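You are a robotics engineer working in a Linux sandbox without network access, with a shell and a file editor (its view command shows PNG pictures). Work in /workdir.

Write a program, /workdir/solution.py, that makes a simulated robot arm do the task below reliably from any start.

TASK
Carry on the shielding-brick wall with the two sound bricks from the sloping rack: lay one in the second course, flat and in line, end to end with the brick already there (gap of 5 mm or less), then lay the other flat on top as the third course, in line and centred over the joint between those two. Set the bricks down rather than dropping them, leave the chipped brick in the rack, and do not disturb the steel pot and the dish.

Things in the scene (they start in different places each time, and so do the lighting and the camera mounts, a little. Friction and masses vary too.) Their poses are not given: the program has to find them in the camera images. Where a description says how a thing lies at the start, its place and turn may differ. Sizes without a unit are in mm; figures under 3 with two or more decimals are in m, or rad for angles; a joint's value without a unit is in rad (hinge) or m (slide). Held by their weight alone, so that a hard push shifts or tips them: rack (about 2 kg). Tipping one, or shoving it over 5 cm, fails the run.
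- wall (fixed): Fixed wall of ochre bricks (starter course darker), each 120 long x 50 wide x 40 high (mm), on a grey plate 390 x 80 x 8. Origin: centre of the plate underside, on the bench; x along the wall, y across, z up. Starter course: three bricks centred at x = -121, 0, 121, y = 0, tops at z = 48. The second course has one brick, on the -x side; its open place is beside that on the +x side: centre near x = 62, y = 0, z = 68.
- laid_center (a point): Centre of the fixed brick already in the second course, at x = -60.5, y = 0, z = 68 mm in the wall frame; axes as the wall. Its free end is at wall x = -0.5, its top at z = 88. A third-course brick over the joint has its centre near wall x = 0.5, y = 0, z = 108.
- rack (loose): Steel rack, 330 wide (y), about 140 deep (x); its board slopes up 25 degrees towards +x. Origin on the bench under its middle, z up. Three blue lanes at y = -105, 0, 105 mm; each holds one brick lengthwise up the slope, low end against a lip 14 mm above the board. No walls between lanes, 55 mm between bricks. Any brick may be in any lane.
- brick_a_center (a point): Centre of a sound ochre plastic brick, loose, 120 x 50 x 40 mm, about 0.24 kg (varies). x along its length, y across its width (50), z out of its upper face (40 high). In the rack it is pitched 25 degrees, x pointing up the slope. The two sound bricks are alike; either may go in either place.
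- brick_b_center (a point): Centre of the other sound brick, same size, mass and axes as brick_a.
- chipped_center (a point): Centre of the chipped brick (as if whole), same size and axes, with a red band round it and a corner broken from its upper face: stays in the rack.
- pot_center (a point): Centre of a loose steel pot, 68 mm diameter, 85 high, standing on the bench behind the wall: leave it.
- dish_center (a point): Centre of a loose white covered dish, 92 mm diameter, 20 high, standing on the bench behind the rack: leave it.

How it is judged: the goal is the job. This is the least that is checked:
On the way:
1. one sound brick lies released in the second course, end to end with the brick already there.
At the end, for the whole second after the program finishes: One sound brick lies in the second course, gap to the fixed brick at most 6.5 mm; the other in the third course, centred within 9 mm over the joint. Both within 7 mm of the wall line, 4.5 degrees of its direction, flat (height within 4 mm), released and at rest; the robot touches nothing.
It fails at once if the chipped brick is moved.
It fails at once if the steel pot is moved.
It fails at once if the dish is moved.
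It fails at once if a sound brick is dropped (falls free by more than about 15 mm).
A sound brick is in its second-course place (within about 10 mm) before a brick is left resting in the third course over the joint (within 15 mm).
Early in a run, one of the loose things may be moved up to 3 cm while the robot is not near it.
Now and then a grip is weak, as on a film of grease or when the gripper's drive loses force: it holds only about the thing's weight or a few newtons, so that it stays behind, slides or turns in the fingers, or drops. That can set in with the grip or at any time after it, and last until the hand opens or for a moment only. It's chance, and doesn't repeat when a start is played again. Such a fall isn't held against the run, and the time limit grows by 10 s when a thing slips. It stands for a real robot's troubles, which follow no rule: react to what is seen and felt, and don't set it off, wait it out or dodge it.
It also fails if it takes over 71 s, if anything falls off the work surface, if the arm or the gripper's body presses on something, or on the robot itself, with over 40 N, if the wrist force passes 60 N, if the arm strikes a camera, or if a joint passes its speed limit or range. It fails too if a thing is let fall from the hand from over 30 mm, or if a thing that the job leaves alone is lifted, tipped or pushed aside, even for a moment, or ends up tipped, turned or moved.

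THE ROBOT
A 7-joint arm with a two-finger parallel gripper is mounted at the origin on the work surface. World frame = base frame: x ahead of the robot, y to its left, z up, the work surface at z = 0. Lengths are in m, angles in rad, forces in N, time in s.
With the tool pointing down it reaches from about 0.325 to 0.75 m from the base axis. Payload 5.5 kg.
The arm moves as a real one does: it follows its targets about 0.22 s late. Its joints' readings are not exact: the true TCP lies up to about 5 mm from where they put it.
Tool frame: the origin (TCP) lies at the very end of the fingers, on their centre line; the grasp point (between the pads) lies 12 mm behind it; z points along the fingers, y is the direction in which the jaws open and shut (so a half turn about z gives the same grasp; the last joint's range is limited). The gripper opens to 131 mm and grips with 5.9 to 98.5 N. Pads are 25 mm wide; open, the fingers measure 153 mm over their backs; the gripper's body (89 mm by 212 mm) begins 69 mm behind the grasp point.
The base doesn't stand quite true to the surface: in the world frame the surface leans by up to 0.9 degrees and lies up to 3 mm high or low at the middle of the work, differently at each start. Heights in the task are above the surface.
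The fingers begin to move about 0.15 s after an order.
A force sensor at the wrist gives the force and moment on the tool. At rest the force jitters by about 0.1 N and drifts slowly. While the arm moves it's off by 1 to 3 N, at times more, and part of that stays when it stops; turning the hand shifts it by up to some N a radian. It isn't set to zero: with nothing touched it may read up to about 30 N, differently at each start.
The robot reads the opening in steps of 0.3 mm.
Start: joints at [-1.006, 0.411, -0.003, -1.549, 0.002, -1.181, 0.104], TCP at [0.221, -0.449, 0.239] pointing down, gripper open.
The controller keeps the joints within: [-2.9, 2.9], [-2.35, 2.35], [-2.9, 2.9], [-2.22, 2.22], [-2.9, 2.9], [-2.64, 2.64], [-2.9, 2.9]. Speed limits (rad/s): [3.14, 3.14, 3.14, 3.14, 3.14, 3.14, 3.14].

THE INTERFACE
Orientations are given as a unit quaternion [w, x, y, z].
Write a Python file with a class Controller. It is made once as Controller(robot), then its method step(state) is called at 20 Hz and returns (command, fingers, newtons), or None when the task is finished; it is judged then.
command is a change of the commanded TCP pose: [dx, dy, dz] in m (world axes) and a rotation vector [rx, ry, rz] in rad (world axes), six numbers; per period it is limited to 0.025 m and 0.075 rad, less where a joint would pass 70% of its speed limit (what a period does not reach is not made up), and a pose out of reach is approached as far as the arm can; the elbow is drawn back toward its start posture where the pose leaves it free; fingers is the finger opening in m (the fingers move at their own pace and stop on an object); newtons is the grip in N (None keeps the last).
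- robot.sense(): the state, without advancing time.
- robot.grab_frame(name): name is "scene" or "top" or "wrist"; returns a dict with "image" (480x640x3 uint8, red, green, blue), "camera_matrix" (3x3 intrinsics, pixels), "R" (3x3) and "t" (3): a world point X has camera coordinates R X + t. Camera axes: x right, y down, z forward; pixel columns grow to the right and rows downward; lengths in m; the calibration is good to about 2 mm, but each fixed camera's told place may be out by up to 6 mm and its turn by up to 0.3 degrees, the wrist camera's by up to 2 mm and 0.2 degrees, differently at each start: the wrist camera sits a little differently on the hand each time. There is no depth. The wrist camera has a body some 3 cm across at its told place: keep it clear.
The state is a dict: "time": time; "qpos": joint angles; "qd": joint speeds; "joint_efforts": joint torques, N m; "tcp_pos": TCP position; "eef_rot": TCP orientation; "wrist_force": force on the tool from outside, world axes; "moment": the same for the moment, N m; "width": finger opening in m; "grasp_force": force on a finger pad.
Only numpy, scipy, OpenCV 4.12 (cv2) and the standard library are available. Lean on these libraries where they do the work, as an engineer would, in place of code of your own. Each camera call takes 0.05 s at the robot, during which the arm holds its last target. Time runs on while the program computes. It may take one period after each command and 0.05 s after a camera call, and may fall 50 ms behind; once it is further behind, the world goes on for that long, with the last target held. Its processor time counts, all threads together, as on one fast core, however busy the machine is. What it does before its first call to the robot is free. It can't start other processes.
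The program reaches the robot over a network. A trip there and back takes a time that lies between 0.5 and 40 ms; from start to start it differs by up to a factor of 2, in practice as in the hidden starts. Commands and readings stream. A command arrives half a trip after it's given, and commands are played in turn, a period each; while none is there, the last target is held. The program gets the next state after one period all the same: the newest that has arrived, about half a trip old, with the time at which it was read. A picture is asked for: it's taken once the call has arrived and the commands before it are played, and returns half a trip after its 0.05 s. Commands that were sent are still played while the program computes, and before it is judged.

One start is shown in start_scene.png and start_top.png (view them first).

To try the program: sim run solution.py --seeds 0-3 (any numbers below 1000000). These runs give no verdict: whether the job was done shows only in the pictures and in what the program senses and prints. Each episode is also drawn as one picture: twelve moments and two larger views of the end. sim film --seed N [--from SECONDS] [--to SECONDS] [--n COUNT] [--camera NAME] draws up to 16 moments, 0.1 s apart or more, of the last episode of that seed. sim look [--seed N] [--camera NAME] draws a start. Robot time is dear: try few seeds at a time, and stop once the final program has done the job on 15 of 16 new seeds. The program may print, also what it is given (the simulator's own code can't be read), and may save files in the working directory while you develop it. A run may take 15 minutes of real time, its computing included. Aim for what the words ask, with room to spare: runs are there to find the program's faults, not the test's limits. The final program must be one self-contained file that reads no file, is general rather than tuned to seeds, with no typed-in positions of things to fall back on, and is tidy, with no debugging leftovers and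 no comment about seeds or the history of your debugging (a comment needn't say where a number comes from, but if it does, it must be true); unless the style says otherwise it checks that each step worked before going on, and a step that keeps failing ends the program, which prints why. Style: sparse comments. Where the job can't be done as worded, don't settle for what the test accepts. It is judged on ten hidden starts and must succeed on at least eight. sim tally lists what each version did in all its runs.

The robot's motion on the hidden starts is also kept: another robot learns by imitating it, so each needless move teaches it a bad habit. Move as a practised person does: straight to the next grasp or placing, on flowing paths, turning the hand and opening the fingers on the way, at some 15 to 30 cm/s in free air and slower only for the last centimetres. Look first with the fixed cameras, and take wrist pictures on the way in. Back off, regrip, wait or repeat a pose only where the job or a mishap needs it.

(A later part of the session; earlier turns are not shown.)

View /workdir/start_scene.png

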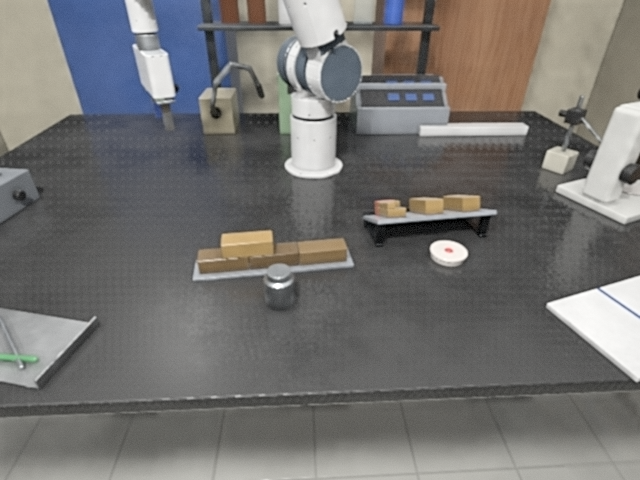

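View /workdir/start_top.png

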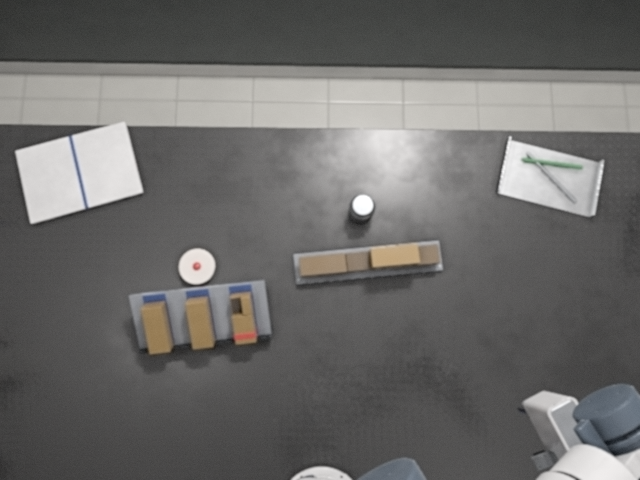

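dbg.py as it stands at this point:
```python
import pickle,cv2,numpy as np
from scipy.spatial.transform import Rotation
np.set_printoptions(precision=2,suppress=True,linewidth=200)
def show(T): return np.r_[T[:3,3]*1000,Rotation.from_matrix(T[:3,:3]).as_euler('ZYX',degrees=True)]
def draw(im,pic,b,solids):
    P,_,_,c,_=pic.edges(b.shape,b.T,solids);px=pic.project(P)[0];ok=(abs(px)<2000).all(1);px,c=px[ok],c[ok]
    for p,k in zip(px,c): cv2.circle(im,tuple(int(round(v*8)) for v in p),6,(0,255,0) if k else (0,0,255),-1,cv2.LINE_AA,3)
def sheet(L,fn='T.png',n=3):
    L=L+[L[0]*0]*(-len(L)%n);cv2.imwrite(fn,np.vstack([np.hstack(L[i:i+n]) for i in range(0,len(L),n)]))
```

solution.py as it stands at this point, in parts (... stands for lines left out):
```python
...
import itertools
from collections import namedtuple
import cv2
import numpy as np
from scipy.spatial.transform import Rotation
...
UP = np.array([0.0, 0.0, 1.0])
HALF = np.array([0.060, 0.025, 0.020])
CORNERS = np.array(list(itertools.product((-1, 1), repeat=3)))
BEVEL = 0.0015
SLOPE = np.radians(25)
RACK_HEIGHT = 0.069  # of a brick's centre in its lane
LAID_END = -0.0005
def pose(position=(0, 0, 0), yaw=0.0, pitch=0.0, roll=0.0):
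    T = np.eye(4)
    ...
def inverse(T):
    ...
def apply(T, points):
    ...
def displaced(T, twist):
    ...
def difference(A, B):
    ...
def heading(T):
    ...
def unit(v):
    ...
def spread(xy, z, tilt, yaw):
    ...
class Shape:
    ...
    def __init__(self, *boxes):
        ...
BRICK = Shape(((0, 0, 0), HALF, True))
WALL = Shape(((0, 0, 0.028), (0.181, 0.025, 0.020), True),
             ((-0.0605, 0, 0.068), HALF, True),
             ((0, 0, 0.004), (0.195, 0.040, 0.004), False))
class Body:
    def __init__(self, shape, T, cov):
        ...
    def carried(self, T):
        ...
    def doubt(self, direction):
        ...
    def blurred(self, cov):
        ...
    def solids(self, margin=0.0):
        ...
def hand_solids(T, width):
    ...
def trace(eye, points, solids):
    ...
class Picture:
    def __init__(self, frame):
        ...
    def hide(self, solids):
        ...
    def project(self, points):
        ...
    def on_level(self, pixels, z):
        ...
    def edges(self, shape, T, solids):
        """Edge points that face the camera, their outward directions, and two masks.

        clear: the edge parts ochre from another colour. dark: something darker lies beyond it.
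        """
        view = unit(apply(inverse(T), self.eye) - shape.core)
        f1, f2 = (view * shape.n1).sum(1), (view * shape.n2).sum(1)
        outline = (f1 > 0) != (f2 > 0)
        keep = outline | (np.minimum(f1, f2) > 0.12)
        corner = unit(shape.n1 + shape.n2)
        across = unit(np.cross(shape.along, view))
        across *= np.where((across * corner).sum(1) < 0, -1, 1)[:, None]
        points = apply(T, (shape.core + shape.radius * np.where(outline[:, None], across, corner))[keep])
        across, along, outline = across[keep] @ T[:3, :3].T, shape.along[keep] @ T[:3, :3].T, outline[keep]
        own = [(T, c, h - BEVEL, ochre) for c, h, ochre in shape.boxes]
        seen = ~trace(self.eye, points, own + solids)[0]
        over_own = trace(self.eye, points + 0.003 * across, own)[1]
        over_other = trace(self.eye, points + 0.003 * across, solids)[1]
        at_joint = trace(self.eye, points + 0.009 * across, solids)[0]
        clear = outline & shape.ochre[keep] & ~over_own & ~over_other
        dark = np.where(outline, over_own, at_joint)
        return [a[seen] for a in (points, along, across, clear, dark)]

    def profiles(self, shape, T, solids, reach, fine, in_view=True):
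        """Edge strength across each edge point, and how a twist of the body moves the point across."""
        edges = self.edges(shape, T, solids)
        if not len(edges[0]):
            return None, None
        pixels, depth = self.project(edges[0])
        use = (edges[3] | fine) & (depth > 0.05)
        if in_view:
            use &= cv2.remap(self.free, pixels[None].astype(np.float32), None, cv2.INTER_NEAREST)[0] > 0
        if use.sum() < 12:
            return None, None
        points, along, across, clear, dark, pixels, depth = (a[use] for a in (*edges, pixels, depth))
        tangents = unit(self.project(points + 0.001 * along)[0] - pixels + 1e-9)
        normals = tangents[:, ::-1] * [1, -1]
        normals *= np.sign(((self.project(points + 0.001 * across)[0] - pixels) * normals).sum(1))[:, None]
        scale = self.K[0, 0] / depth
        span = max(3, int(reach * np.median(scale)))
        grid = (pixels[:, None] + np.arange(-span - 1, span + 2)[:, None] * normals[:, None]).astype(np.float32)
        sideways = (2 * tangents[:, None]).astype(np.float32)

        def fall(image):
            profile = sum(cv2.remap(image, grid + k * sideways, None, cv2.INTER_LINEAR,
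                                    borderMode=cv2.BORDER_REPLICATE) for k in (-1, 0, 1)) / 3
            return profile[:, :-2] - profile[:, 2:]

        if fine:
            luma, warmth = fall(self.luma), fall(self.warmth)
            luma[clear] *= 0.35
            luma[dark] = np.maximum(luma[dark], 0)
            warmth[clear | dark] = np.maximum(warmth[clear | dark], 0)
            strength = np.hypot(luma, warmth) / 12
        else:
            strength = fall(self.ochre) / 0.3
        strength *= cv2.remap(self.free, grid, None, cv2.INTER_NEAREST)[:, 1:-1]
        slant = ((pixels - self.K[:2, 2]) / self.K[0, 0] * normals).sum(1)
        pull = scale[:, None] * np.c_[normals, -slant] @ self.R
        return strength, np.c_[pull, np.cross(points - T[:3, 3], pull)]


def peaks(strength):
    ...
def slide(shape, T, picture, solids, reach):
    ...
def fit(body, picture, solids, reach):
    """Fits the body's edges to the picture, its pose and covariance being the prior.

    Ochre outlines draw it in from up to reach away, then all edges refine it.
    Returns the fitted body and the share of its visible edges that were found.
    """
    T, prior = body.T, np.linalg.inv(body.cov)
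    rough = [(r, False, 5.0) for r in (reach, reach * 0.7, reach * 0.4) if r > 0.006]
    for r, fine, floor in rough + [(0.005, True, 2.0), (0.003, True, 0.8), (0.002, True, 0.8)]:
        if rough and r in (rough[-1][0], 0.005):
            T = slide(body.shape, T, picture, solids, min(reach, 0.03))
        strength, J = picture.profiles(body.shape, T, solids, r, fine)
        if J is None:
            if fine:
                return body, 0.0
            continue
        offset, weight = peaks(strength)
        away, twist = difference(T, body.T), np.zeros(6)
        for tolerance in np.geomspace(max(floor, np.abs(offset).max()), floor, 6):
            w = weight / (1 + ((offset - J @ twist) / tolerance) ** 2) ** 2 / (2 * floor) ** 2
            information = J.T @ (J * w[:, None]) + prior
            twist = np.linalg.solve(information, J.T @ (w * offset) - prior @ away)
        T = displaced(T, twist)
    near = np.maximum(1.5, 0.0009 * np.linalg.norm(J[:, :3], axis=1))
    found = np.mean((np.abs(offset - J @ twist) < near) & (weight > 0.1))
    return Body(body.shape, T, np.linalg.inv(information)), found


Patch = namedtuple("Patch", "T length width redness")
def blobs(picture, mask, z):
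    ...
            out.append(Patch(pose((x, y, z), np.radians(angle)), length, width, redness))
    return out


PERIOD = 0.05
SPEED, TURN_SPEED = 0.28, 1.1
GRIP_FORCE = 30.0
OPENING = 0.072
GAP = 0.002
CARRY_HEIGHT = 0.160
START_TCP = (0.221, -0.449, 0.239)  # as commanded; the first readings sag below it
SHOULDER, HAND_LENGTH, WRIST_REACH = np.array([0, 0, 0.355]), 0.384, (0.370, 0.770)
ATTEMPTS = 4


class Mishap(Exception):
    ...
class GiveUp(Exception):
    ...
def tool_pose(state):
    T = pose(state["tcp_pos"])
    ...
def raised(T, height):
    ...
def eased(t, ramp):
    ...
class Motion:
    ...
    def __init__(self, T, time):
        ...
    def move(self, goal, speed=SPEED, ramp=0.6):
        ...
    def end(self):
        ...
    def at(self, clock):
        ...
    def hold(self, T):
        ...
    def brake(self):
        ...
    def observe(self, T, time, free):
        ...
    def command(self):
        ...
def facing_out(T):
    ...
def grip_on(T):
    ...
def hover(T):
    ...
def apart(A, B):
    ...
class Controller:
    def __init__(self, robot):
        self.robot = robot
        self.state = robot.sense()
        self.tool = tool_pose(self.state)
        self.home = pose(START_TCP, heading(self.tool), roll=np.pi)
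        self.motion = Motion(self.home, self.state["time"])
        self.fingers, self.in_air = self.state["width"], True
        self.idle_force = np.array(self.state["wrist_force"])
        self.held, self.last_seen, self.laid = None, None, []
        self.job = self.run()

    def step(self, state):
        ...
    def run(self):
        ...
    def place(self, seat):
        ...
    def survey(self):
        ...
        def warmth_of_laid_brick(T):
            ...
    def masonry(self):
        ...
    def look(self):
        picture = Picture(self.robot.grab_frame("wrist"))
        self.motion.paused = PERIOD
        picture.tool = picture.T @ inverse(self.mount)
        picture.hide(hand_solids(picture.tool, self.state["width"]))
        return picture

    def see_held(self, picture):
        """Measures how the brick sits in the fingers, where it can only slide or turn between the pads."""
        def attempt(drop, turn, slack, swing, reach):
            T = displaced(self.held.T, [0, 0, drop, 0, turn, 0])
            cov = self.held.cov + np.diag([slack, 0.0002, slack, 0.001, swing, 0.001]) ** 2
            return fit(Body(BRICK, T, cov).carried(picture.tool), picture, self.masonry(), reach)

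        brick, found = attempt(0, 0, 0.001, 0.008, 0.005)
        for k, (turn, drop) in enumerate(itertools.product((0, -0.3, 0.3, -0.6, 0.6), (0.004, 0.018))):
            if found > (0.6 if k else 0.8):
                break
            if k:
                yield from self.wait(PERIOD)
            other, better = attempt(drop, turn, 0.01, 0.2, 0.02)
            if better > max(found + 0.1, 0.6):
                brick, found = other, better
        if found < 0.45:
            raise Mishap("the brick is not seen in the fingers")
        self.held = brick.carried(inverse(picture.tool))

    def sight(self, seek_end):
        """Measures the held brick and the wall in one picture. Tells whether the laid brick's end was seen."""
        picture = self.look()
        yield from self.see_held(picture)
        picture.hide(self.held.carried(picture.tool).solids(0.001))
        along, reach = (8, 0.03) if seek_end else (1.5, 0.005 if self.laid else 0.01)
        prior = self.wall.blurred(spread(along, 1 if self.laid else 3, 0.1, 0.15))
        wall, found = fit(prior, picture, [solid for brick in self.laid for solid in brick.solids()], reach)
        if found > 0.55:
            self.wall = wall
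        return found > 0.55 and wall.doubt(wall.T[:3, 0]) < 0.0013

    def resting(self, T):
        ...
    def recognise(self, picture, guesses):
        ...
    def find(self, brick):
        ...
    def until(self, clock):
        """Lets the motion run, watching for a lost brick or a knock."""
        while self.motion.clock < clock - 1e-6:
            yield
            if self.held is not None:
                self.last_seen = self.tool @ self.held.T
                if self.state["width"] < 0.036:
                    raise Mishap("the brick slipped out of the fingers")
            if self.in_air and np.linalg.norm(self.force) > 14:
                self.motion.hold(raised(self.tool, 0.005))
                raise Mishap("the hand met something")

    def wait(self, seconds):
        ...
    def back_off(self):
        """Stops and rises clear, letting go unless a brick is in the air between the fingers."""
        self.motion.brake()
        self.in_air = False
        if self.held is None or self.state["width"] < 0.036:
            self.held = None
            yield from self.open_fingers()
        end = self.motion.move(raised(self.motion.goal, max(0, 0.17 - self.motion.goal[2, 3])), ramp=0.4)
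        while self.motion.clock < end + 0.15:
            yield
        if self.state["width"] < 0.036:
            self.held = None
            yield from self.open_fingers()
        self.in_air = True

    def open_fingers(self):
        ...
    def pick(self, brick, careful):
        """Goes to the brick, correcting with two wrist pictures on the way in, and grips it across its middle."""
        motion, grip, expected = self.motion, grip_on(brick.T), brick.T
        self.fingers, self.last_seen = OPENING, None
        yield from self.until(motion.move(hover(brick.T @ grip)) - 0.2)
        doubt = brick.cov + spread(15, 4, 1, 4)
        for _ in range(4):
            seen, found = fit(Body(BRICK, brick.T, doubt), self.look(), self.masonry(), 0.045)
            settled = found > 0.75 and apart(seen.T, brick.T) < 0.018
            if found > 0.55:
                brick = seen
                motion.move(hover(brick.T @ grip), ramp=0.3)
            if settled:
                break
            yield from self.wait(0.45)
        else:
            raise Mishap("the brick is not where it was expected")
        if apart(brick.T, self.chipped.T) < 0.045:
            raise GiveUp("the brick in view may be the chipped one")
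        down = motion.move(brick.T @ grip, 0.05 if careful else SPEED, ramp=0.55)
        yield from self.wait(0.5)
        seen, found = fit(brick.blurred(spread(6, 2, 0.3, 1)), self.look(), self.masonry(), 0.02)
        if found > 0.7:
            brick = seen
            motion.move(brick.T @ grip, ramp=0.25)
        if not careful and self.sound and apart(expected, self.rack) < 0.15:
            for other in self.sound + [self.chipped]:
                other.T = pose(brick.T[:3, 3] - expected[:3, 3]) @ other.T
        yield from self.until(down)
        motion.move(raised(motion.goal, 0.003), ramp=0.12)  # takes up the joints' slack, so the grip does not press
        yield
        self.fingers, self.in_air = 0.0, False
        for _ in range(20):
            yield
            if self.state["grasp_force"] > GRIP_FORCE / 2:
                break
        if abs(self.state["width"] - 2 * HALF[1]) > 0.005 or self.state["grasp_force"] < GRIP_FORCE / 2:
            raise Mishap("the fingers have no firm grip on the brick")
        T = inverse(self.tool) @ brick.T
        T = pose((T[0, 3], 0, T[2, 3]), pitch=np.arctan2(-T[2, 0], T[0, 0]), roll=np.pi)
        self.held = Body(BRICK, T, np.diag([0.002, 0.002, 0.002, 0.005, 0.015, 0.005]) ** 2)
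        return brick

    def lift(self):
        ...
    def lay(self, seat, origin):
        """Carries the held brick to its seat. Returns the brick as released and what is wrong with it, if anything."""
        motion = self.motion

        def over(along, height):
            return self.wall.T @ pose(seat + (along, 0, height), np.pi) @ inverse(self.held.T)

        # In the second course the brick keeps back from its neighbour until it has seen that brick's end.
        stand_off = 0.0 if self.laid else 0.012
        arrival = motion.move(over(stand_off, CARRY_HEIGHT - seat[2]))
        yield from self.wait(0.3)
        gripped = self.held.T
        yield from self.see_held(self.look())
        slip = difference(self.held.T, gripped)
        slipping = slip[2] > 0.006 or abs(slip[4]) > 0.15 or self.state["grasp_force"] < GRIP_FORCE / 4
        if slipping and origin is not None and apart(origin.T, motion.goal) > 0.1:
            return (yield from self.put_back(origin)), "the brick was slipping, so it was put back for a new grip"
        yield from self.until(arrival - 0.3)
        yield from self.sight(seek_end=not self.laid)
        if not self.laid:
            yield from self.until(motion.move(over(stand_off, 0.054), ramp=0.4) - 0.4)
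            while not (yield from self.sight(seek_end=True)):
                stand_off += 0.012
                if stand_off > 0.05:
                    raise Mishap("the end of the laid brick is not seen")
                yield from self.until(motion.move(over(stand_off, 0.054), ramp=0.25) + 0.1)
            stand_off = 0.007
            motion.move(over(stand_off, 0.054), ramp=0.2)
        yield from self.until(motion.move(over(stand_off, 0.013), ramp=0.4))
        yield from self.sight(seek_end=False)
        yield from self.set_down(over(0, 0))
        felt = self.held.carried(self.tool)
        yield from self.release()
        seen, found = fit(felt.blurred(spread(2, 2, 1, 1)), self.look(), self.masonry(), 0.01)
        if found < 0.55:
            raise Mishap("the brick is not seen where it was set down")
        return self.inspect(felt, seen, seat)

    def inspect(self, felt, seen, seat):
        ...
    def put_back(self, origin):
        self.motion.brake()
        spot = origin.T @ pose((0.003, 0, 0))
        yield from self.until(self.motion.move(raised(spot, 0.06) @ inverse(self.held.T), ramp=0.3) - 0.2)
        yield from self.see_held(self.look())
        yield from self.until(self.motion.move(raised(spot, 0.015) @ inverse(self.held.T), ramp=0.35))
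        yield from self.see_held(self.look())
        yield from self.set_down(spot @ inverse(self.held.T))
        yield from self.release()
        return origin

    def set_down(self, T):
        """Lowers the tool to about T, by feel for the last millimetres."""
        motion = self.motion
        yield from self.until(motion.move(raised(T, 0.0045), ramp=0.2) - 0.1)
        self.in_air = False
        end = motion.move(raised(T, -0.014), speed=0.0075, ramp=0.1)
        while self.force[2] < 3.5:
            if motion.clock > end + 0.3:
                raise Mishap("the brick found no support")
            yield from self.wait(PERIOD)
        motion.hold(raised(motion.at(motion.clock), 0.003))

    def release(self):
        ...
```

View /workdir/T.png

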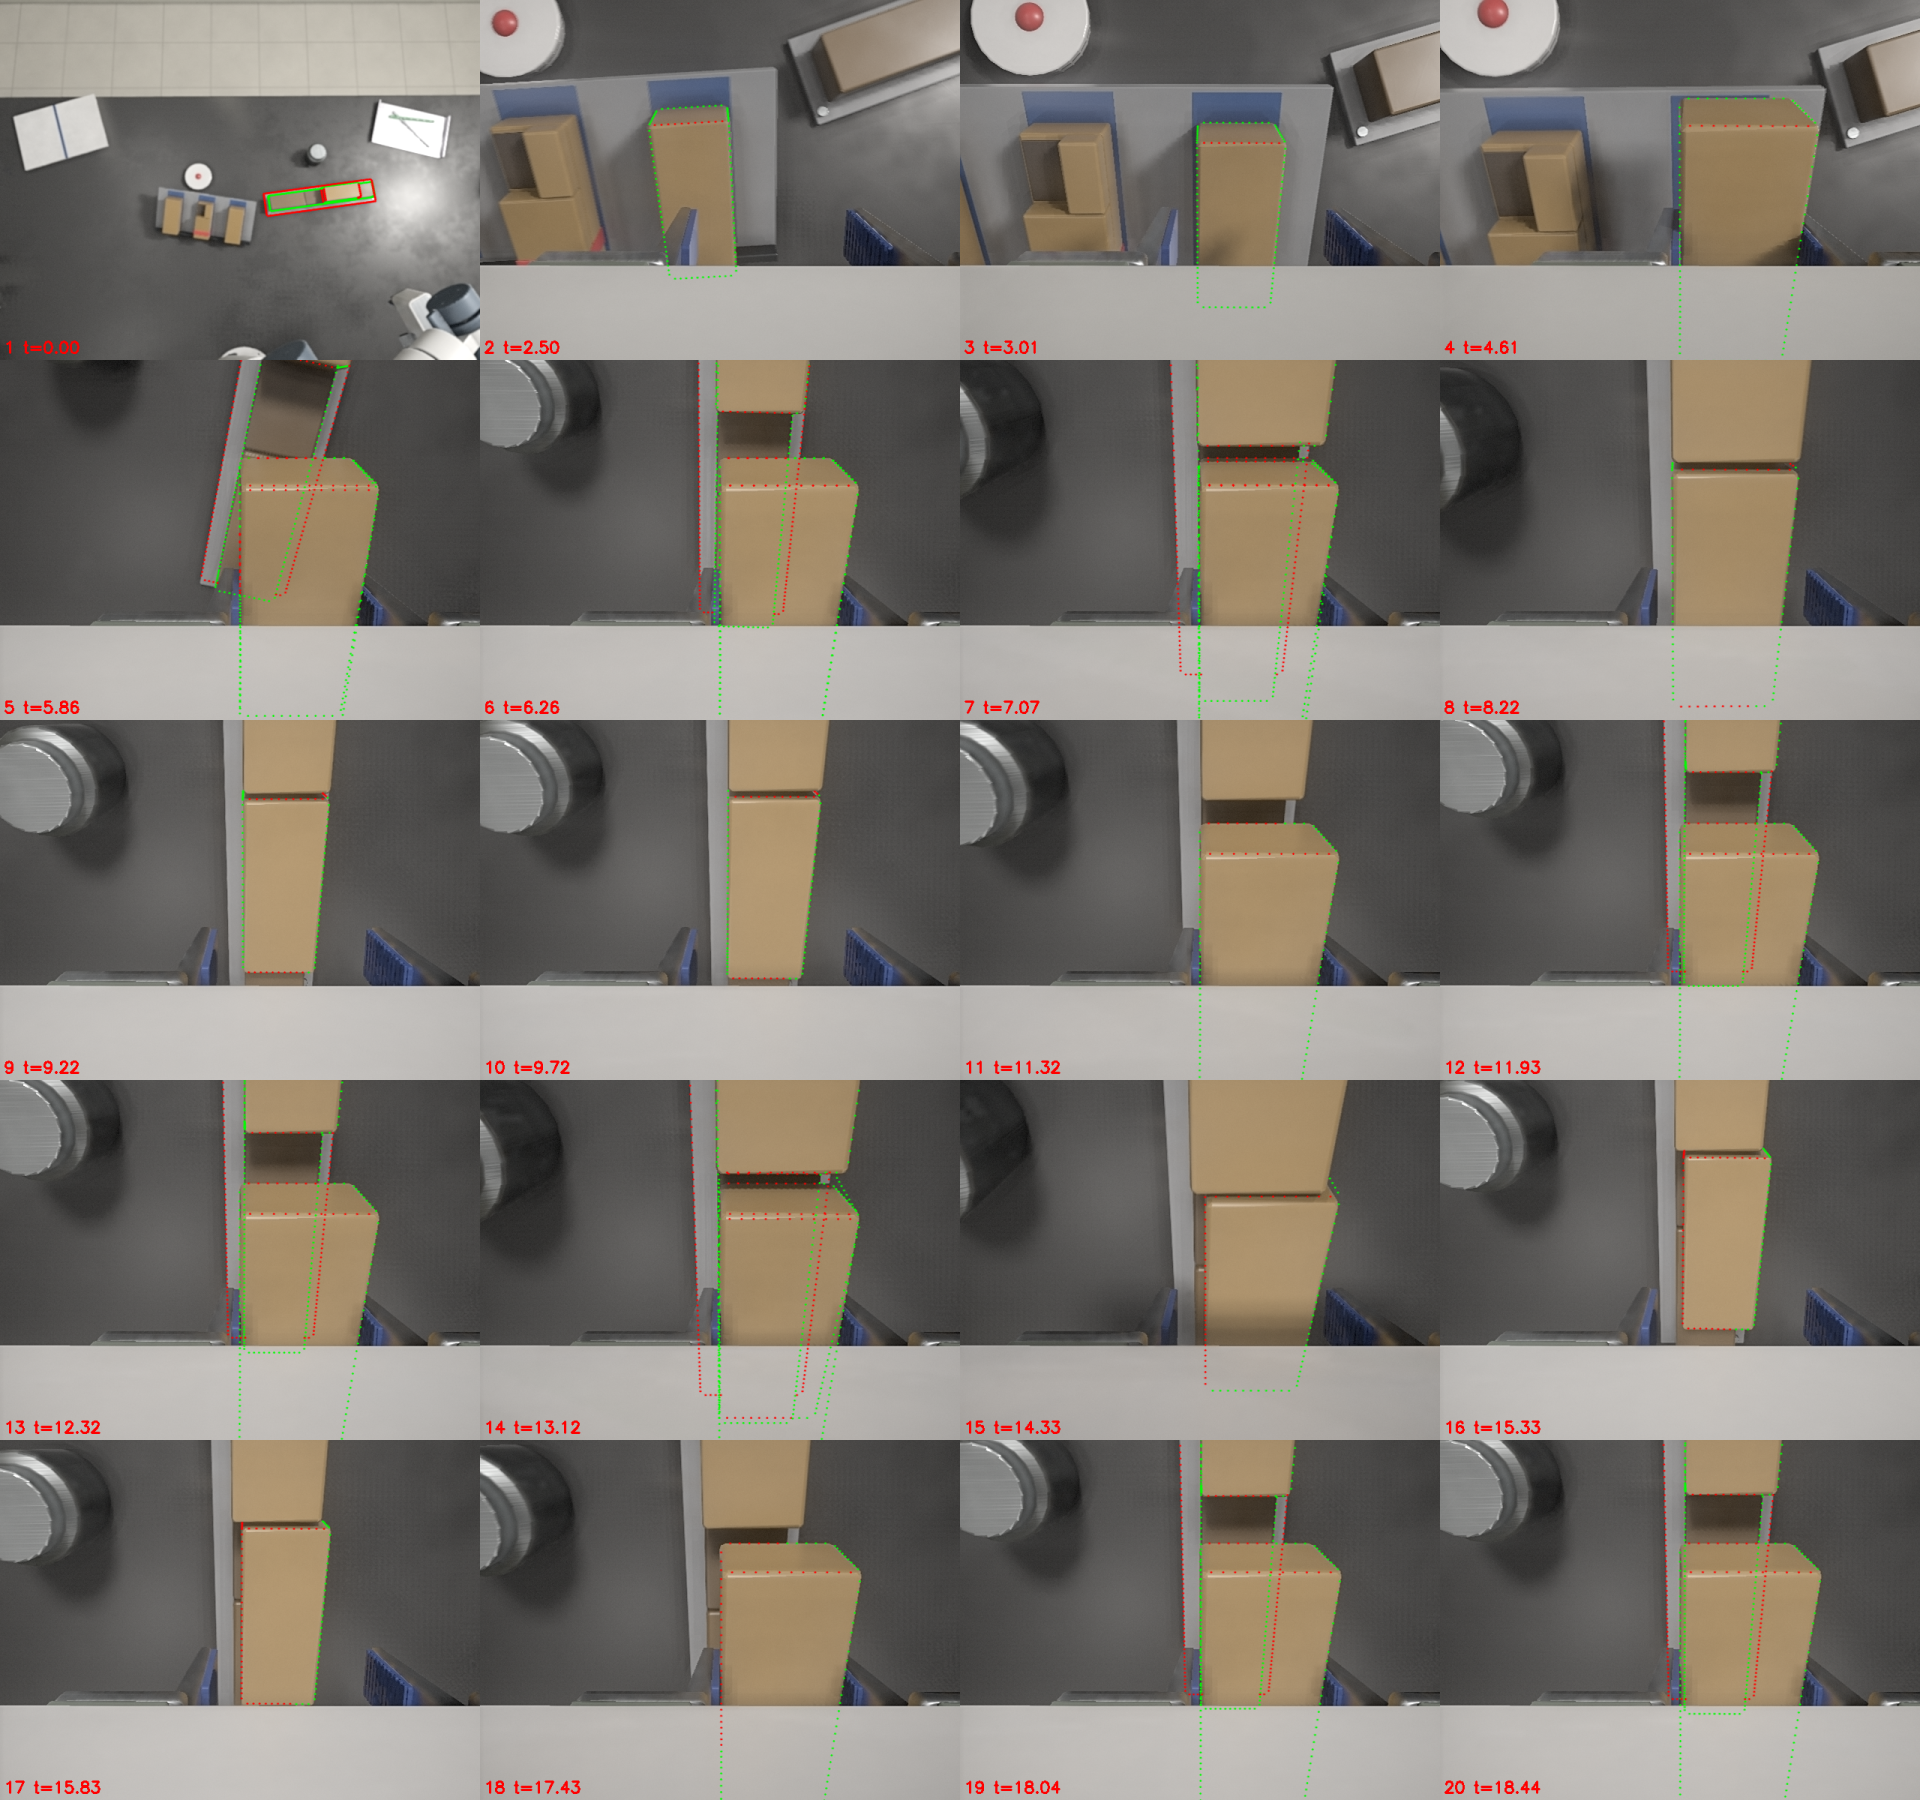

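```bash
cd /workdir; python3 - <<'E'
s=open('ctl.py').read()
def R(a,b):
    global s
    assert a in s,a; s=s.replace(a,b)
a=s.index("    def see_held(");b=s.index("    def sight(")
s=s[:a]+'''    def see_held(self, picture):
        """Measures how the brick sits in the fingers, where it can only slide or turn between the pads.

        A slip is believed only if the brick's outline shows it: inner edges are too easily mistaken.
        """
        def attempt(drop, turn, slack, swing, reach):
            T = displaced(self.held.T, [0, 0, drop, 0, turn, 0])
            cov = self.held.cov + np.diag([slack, 0.0001, slack, 0.001, swing, 0.001]) ** 2
            brick, found = fit(Body(BRICK, T, cov).carried(picture.tool), picture, self.masonry(), reach)
            return brick, found, outline_found(brick, picture, self.masonry())

        brick, found, outline = attempt(0, 0, 0.0003, 0.002, 0.005)
        guesses = itertools.product((0, -0.3, 0.3, -0.6, 0.6), (0.004, 0.018))
        for k, (turn, drop) in enumerate(guesses):
            if outline > 0.75 or (k > 0 and min(found, outline) > 0.55):
                break
            if k > 0:
                yield from self.wait(PERIOD)
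            other = attempt(drop, turn, 0.01, 0.2, 0.02)
            if other[1] > max(found, 0.6) and other[2] > outline + 0.2:
                brick, found, outline = other
        if max(found, outline) < 0.5:
            raise Mishap("the brick is not seen in the fingers")
        self.held = brick.carried(inverse(picture.tool))

'''+s[b:]
R('''        yield from self.sight(seek_end=False)
''','''        yield from self.sight(seek_end=False)
        if np.linalg.norm(difference(over(stand_off, 0.013), motion.goal)[3:]) > 0.04:
            yield from self.until(motion.move(over(stand_off, 0.013), ramp=0.3) + 0.3)
''')
open('ctl.py','w').write(s)
s=open('vis.py').read()
R('''and two masks.

        clear: the edge parts ochre from another colour. dark: something darker lies beyond it.
''','''and three masks.

        clear: the edge parts ochre from another colour. dark: something darker lies beyond it.
        sharp: neither of its faces is seen edge-on.
''')
R('''        return [a[seen] for a in (points, along, across, clear, dark)]''','''        sharp = np.minimum(np.abs(f1), np.abs(f2))[keep] > 0.06
        return [a[seen] for a in (points, along, across, clear, dark, sharp)]''')
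R("fine, in_view=True):","fine, in_view=True, outline_only=False):")
R('''        use = (edges[3] | fine) & (depth > 0.05)
''','''        clear, sharp = edges[3], edges[5]
        use = (clear & sharp if outline_only else clear | fine) & (depth > 0.05)
''')
R("if use.sum() < 12:","if use.sum() < 10:")
R("(*edges, pixels, depth)","(*edges[:5], pixels, depth)")
R('''    near = np.maximum(1.5, 0.0009 * np.linalg.norm(J[:, :3], axis=1))
    found = np.mean((np.abs(offset - J @ twist) < near) & (weight > 0.1))
    return Body(body.shape, T, np.linalg.inv(information)), found
''','''    return Body(body.shape, T, np.linalg.inv(information)), share_found(offset - J @ twist, weight, J, 0.0009)


def share_found(offset, weight, J, tolerance):
    near = np.maximum(1.5, tolerance * np.linalg.norm(J[:, :3], axis=1))
    return np.mean((np.abs(offset) < near) & (weight > 0.1))


def outline_found(body, picture, solids):
    """The share of the body's plainest outline that lies where its pose puts it."""
    strength, J = picture.profiles(body.shape, body.T, solids, 0.002, fine=True, outline_only=True)
    return 0.0 if J is None else share_found(*peaks(strength), J, 0.0007)
''')
open('vis.py','w').write(s)
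E
sed -i 's/P,_,_,c,_=pic/P,_,_,c,_,_=pic/' dbg.py; cat vis.py ctl.py > solution.py
cat > bench3.py <<'E'
import solution as S,glob
from solution import *
from dbg import *
log=[]
_o=S.outline_found
def of(b,p,s):
    r=_o(b,p,s);log.append(r);return r
S.outline_found=of
rng=np.random.default_rng(0);errs=[]
for fn in sorted(glob.glob('d/r*.pkl'))+['d/old/r%d.pkl'%n for n in(230,4962,6149,9847,8197,5362,3620,5148,2346)]:
    R=pickle.load(open(fn,'rb'));c=Controller.__new__(Controller);c.wait=lambda s:iter(());prev=-9;print(fn,end='')
    for idx,w,T0,c0,so,reach,T,cc,q,tool,t in R['fits']:
        if w or reach!=.005: continue
        if 'r230' in fn: so=so[5:]
        c.masonry=lambda:so
        if idx!=prev+1: c.held=Body(BRICK,T0,c0).carried(inverse(tool));print('\n  ',end='')
        prev=idx;p=Picture(R['frames'][idx]);p.tool=tool;p.hide(hand_solids(tool,.05));log.clear()
        try: list(c.see_held(p))
        except Mishap: print('LOST',end='')
        h=show(c.held.T@pose(roll=np.pi));print(f' [{h[0]:.1f} {h[2]:.1f} {h[4]:.1f}|'+','.join(f'{v:.2f}' for v in log[:3])+']',end='')
        good=c.held
        for dz,dp in((.005,0),(.012,0),(0,.12),(.006,-.2)):
            c.held=Body(BRICK,displaced(good.T,[0,0,-dz,0,dp,0]),good.cov)
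            try: list(c.see_held(p));e=difference(c.held.T,good.T);errs.append([e[0]*1000,e[2]*1000,np.degrees(e[4])])
            except Mishap: errs.append([99]*3)
        c.held=good
    print()
e=np.abs(errs).reshape(-1,4,3)
for k in (50,90,97): print(k,np.percentile(e,k,axis=0).ravel())
E
OPENBLAS_NUM_THREADS=1 python3 bench3.py
```

```text
d/r1474.pkl
   [1.9 -8.3 12.9|1.00] [2.1 -8.4 12.9|1.00] [2.1 -8.4 12.9|1.00] [2.1 -8.4 12.9|1.00]
   [1.6 -9.6 13.3|1.00] [1.7 -9.8 13.3|1.00] [1.8 -9.9 13.3|1.00]
d/r2799.pkl
   [2.6 -9.1 12.7|1.00] [2.7 -9.3 12.7|1.00] [2.7 -9.2 12.8|0.95] [2.8 -9.2 12.8|0.88]
   [2.4 -9.7 13.1|1.00] [2.5 -9.9 13.0|1.00] [2.5 -10.0 12.9|0.94]
d/r4356.pkl
   [2.7 -8.8 13.2|1.00] [2.7 -8.9 13.1|1.00] [2.7 -8.9 13.2|1.00] [2.8 -8.9 13.1|1.00]
   [2.6 -10.0 13.1|1.00] [2.6 -10.0 13.1|1.00] [2.6 -10.1 13.2|1.00]
d/r4910.pkl
   [2.3 -9.0 13.0|1.00] [2.4 -9.3 12.9|0.95] [2.4 -9.3 12.9|1.00] [2.4 -9.6 12.8|1.00]
   [0.1 -9.8 13.7|1.00] [0.1 -9.8 13.7|1.00] [0.1 -9.8 13.7|1.00] [0.1 -9.8 13.7|1.00]
   [0.2 -10.3 12.9|1.00] [0.2 -10.9 12.8|1.00] [0.2 -11.4 12.7|1.00] [2.4 -5.7 13.6|0.56,0.00,1.00] [1.0 -7.5 5.4|0.43,1.00] [1.0 -7.8 5.5|1.00] [1.0 -7.9 5.5|1.00] [0.8 -8.0 5.5|1.00]
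   [2.7 -11.5 13.3|1.00] [2.8 -11.8 13.2|1.00] [2.8 -12.2 13.1|1.00]
d/r8391.pkl
   [3.0 -9.0 13.6|1.00] [3.1 -9.3 13.4|0.95] [3.1 -9.3 13.3|1.00] [3.1 -9.5 13.2|1.00]
   [-0.3 -6.9 13.4|1.00] [-0.3 -6.7 13.3|1.00] [-0.2 -6.7 13.2|1.00]
d/old/r230.pkl
   [2.4 -12.1 12.9|1.00] [2.4 -12.4 12.9|1.00] [2.5 -12.6 12.9|1.00] [2.5 -12.7 12.9|1.00]
   [3.2 -14.3 12.7|1.00] [3.2 -14.7 12.6|0.95] [5.7 -11.6 11.4|0.05,1.00] [5.7 -11.7 11.4|1.00]
d/old/r4962.pkl
   [5.2 -10.9 15.6|0.59,0.56]
   [1.7 -9.7 12.9|1.00] [1.7 -9.4 13.0|1.00] [1.8 -9.3 13.0|1.00] [1.9 -9.5 12.8|0.94]
   [-0.6 1.6 13.0|0.42,1.00] [-0.6 1.5 13.0|1.00] [-0.6 1.5 13.0|1.00]
   [1.4 -10.5 13.3|1.00] [1.5 -10.7 13.2|1.00] [1.5 -10.8 13.2|1.00]
d/old/r6149.pkl
   [2.1 -9.7 12.9|1.00]
   [1.8 -13.7 14.5|1.00] [1.8 -13.9 14.5|1.00] [1.8 -14.0 14.6|1.00] [1.9 -14.1 14.6|1.00]
   [2.7 -11.0 13.1|1.00] [2.7 -11.0 13.1|0.83] [2.6 -11.1 13.1|1.00]
d/old/r9847.pkl
   [1.3 -6.9 13.1|1.00] [1.4 -7.1 13.0|1.00] [1.5 -7.1 12.9|1.00] [1.5 -7.1 12.8|1.00]
   [2.8 -10.1 12.5|1.00] [3.0 -10.3 12.4|1.00] [3.0 -10.3 12.4|1.00]
d/old/r8197.pkl
   [3.6 -9.5 13.4|1.00] [3.6 -9.7 13.6|1.00] [3.6 -9.8 13.7|1.00] [3.6 -9.8 13.7|1.00]
   [2.4 -8.6 13.2|1.00] [2.3 -8.6 13.3|1.00] [2.2 -8.6 13.5|1.00]
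d/old/r5362.pkl
   [1.8 -8.5 13.0|1.00] [1.6 -8.4 13.2|1.00] [1.7 -8.3 13.3|1.00] [1.9 -8.2 13.5|1.00]
   [2.4 -10.3 13.2|1.00] [2.4 -10.4 13.3|1.00] [2.3 -10.5 13.4|1.00]
d/old/r3620.pkl
   [3.8 -9.8 13.0|1.00] [3.9 -10.3 13.0|1.00] [3.9 -10.5 13.1|1.00] [4.0 -10.6 13.0|1.00]
   [3.9 -10.7 13.4|1.00] [3.9 -10.9 13.3|1.00] [4.0 -11.0 13.2|1.00]
d/old/r5148.pkl
   [1.6 -8.4 13.0|1.00] [1.9 -8.8 12.5|1.00] [1.9 -8.8 12.4|1.00] [1.9 -8.8 12.3|1.00]
   [2.5 -9.0 13.3|1.00] [2.7 -9.5 12.8|1.00] [2.7 -9.8 12.7|1.00]
d/old/r2346.pkl
   [1.4 -7.5 12.7|1.00] [1.5 -8.0 12.7|1.00] [1.7 -7.9 12.7|1.00] [1.7 -7.9 12.8|1.00]
   [1.1 -9.4 12.9|1.00] [1.2 -9.8 12.9|1.00] [1.2 -9.7 12.9|1.00]
50 [0.01 0.35 0.26 0.02 0.4  0.29 0.02 0.38 0.27 0.02 0.38 0.28]
90 [0.24 1.17 1.89 0.22 1.15 1.83 0.29 1.74 2.49 0.27 1.26 1.94]
97 [ 0.83  2.31  2.64  0.95  2.2   2.52  1.49  3.45  4.39  1.3   6.05 11.54]
```

```bash
cd /workdir; python3 - <<'E'
s=open('ctl.py').read()
def R(a,b):
    global s
    assert a in s,a; s=s.replace(a,b)
R('''        if np.linalg.norm(difference(over(stand_off, 0.013), motion.goal)[3:]) > 0.04:
            yield from self.until(motion.move(over(stand_off, 0.013), ramp=0.3) + 0.3)
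''','')
R('''                brick, found, outline = other
''','''                brick, found, outline = other
                self.slipped = True
''')
R("self.held, self.last_seen, self.laid = None, None, []","self.held, self.last_seen, self.slipped, self.laid = None, None, False, []")
R("self.fingers, self.last_seen = OPENING, None","self.fingers, self.last_seen, self.slipped = OPENING, None, False")
R('''        """Lowers the tool to about T, by feel for the last millimetres."""
        motion = self.motion
        yield from self.until(motion.move(raised(T, 0.0045), ramp=0.2) - 0.1)
''','''        """Lowers the tool to about T, by feel for the last millimetres, and for more of them after a slip."""
        motion = self.motion
        margin, ramp = (0.011, 0.35) if self.slipped else (0.0045, 0.2)
        yield from self.until(motion.move(raised(T, margin), ramp=ramp) - 0.1)
''')
open('ctl.py','w').write(s)
E
cat vis.py ctl.py > solution.py; mk(){ (cat solution.py hook.py; echo "FAULTS=$1"; cat fault.py) > devf.py; }
mk "[(1,2.3,2.5,.06),(3,2.4,2.6,.06)]"; sim run devf.py --seeds 134
```

```text
seed 134: stopped at 6.97 s: the force at the wrist passed 60 N (6.97 s)
  peaks (forces smoothed over 0.04 s; joint_speed as a share of its limit): {'wrist_N': 62.27, 'joint_speed': 0.24}
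seed 134 drawn, picture: /workdir/pics/film_34_134.png
1 run
```

```bash
cd /workdir; sim film --seed 134 --from 6.1 --to 7.0 --n 10 --camera wrist
```

```text
picture: /workdir/pics/part_0_134.png
```

View /workdir/pics/part_0_134.png

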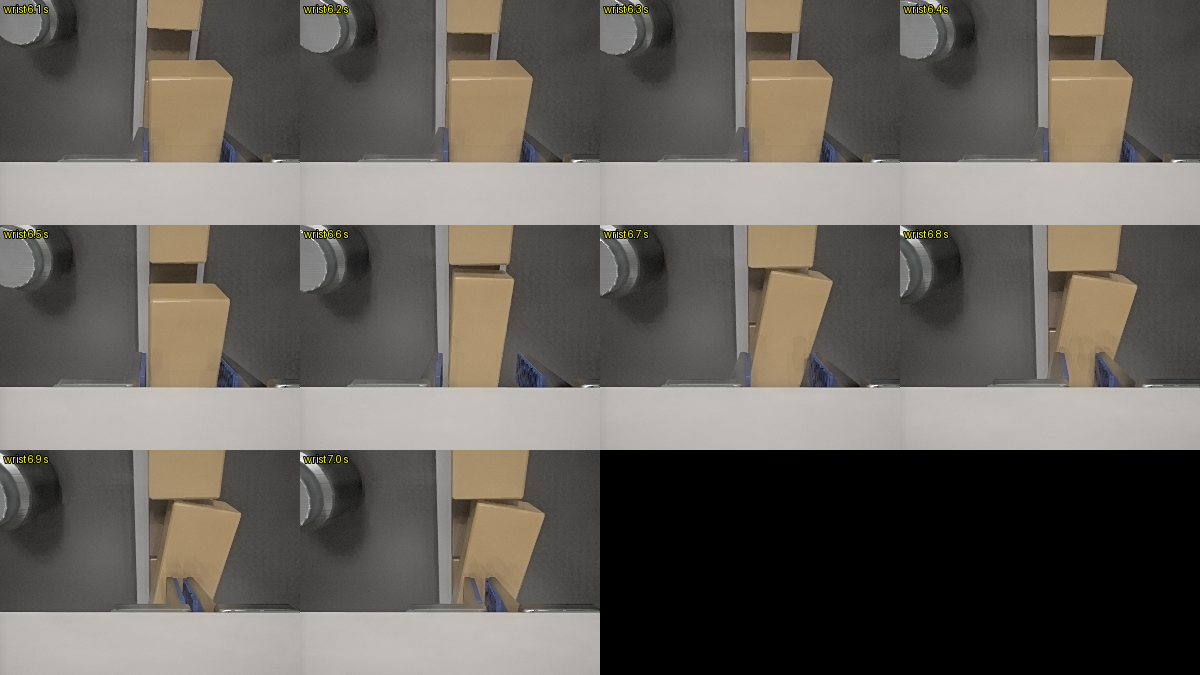

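```bash
cd /workdir; python3 - <<'E'
s=open('ctl.py').read()
def R(a,b):
    global s
    assert a in s,a; s=s.replace(a,b)
R('''                if self.state["width"] < 0.036:
                    raise Mishap("the brick slipped out of the fingers")''','''                if self.state["width"] < EMPTY or self.state["grasp_force"] < 0.2:
                    raise Mishap("the fingers lost hold of the brick")''')
R('''        self.motion.brake()
        self.in_air = False
        if self.held is None or self.state["width"] < 0.036:
            self.held = None
            yield from self.open_fingers()
        end = self.motion.move(raised(self.motion.goal, max(0, 0.17 - self.motion.goal[2, 3])), ramp=0.4)
        while self.motion.clock < end + 0.15:
            yield
        if self.state["width"] < 0.036:
''','''        motion, self.in_air = self.motion, False
        if motion.at(motion.clock)[2, 3] < self.tool[2, 3] - 0.005:  # the lagging arm must not sink any further
            motion.hold(raised(self.tool, 0.02))
        else:
            motion.brake()
        if self.held is None or self.state["width"] < EMPTY:
            self.held = None
            yield from self.open_fingers()
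        end = motion.move(raised(motion.goal, max(0, 0.17 - motion.goal[2, 3])), ramp=0.4)
        while motion.clock < end + 0.15:
            yield
        if self.state["width"] < EMPTY:
''')
R("OPENING = 0.072\n","OPENING, EMPTY = 0.072, 0.046\n")
open('ctl.py','w').write(s)
E
cat vis.py ctl.py > solution.py; mk(){ (cat solution.py hook.py; echo "FAULTS=$1"; cat fault.py) > devf.py; }
mk "[(1,2.3,2.5,.06),(3,2.3,2.5,.06)]"; sim run devf.py --seeds 134
```

```text
seed 134: ran (36.73 s)
  peaks (forces smoothed over 0.04 s; joint_speed as a share of its limit): {'wrist_N': 9.06, 'joint_speed': 0.25}
  printed:
    At 8.0 s: the fingers lost hold of the brick
        [-1.36 -3.76  4.34 -0.06  0.04 -0.42]    [ 4.39 -0.47  8.44 -0.2   0.55  1.61]
    At 15.7 s: the brick is not seated well (gap 3.4 mm, 3.8 mm off line, 1.6 degrees askew)
    At 21.6 s: the fingers lost hold of the brick
        [ 1.12  0.87  2.76 -0.07 -0.03  0.12]    [ 1.31  0.55  1.93  0.26  0.23 -0.11]
    Course 2: gap 0.9 mm, 0.9 mm off line, 0.3 degrees askew
        [ 0.53 -0.25  3.22 -0.05 -0.   -0.02]    [ 0.45 -0.36  2.45 -0.26  0.82 -0.32]
    Course 3: 0.5 mm off centre, 0.4 mm off line, 0.8 degrees askew
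    Both bricks are laid.
    /workdir/d/r4910.pkl min pad 0.0 q4 -2.06 cpu 0.039 pics 32
seed 134 drawn, picture: /workdir/pics/film_35_134.png
1 run
```

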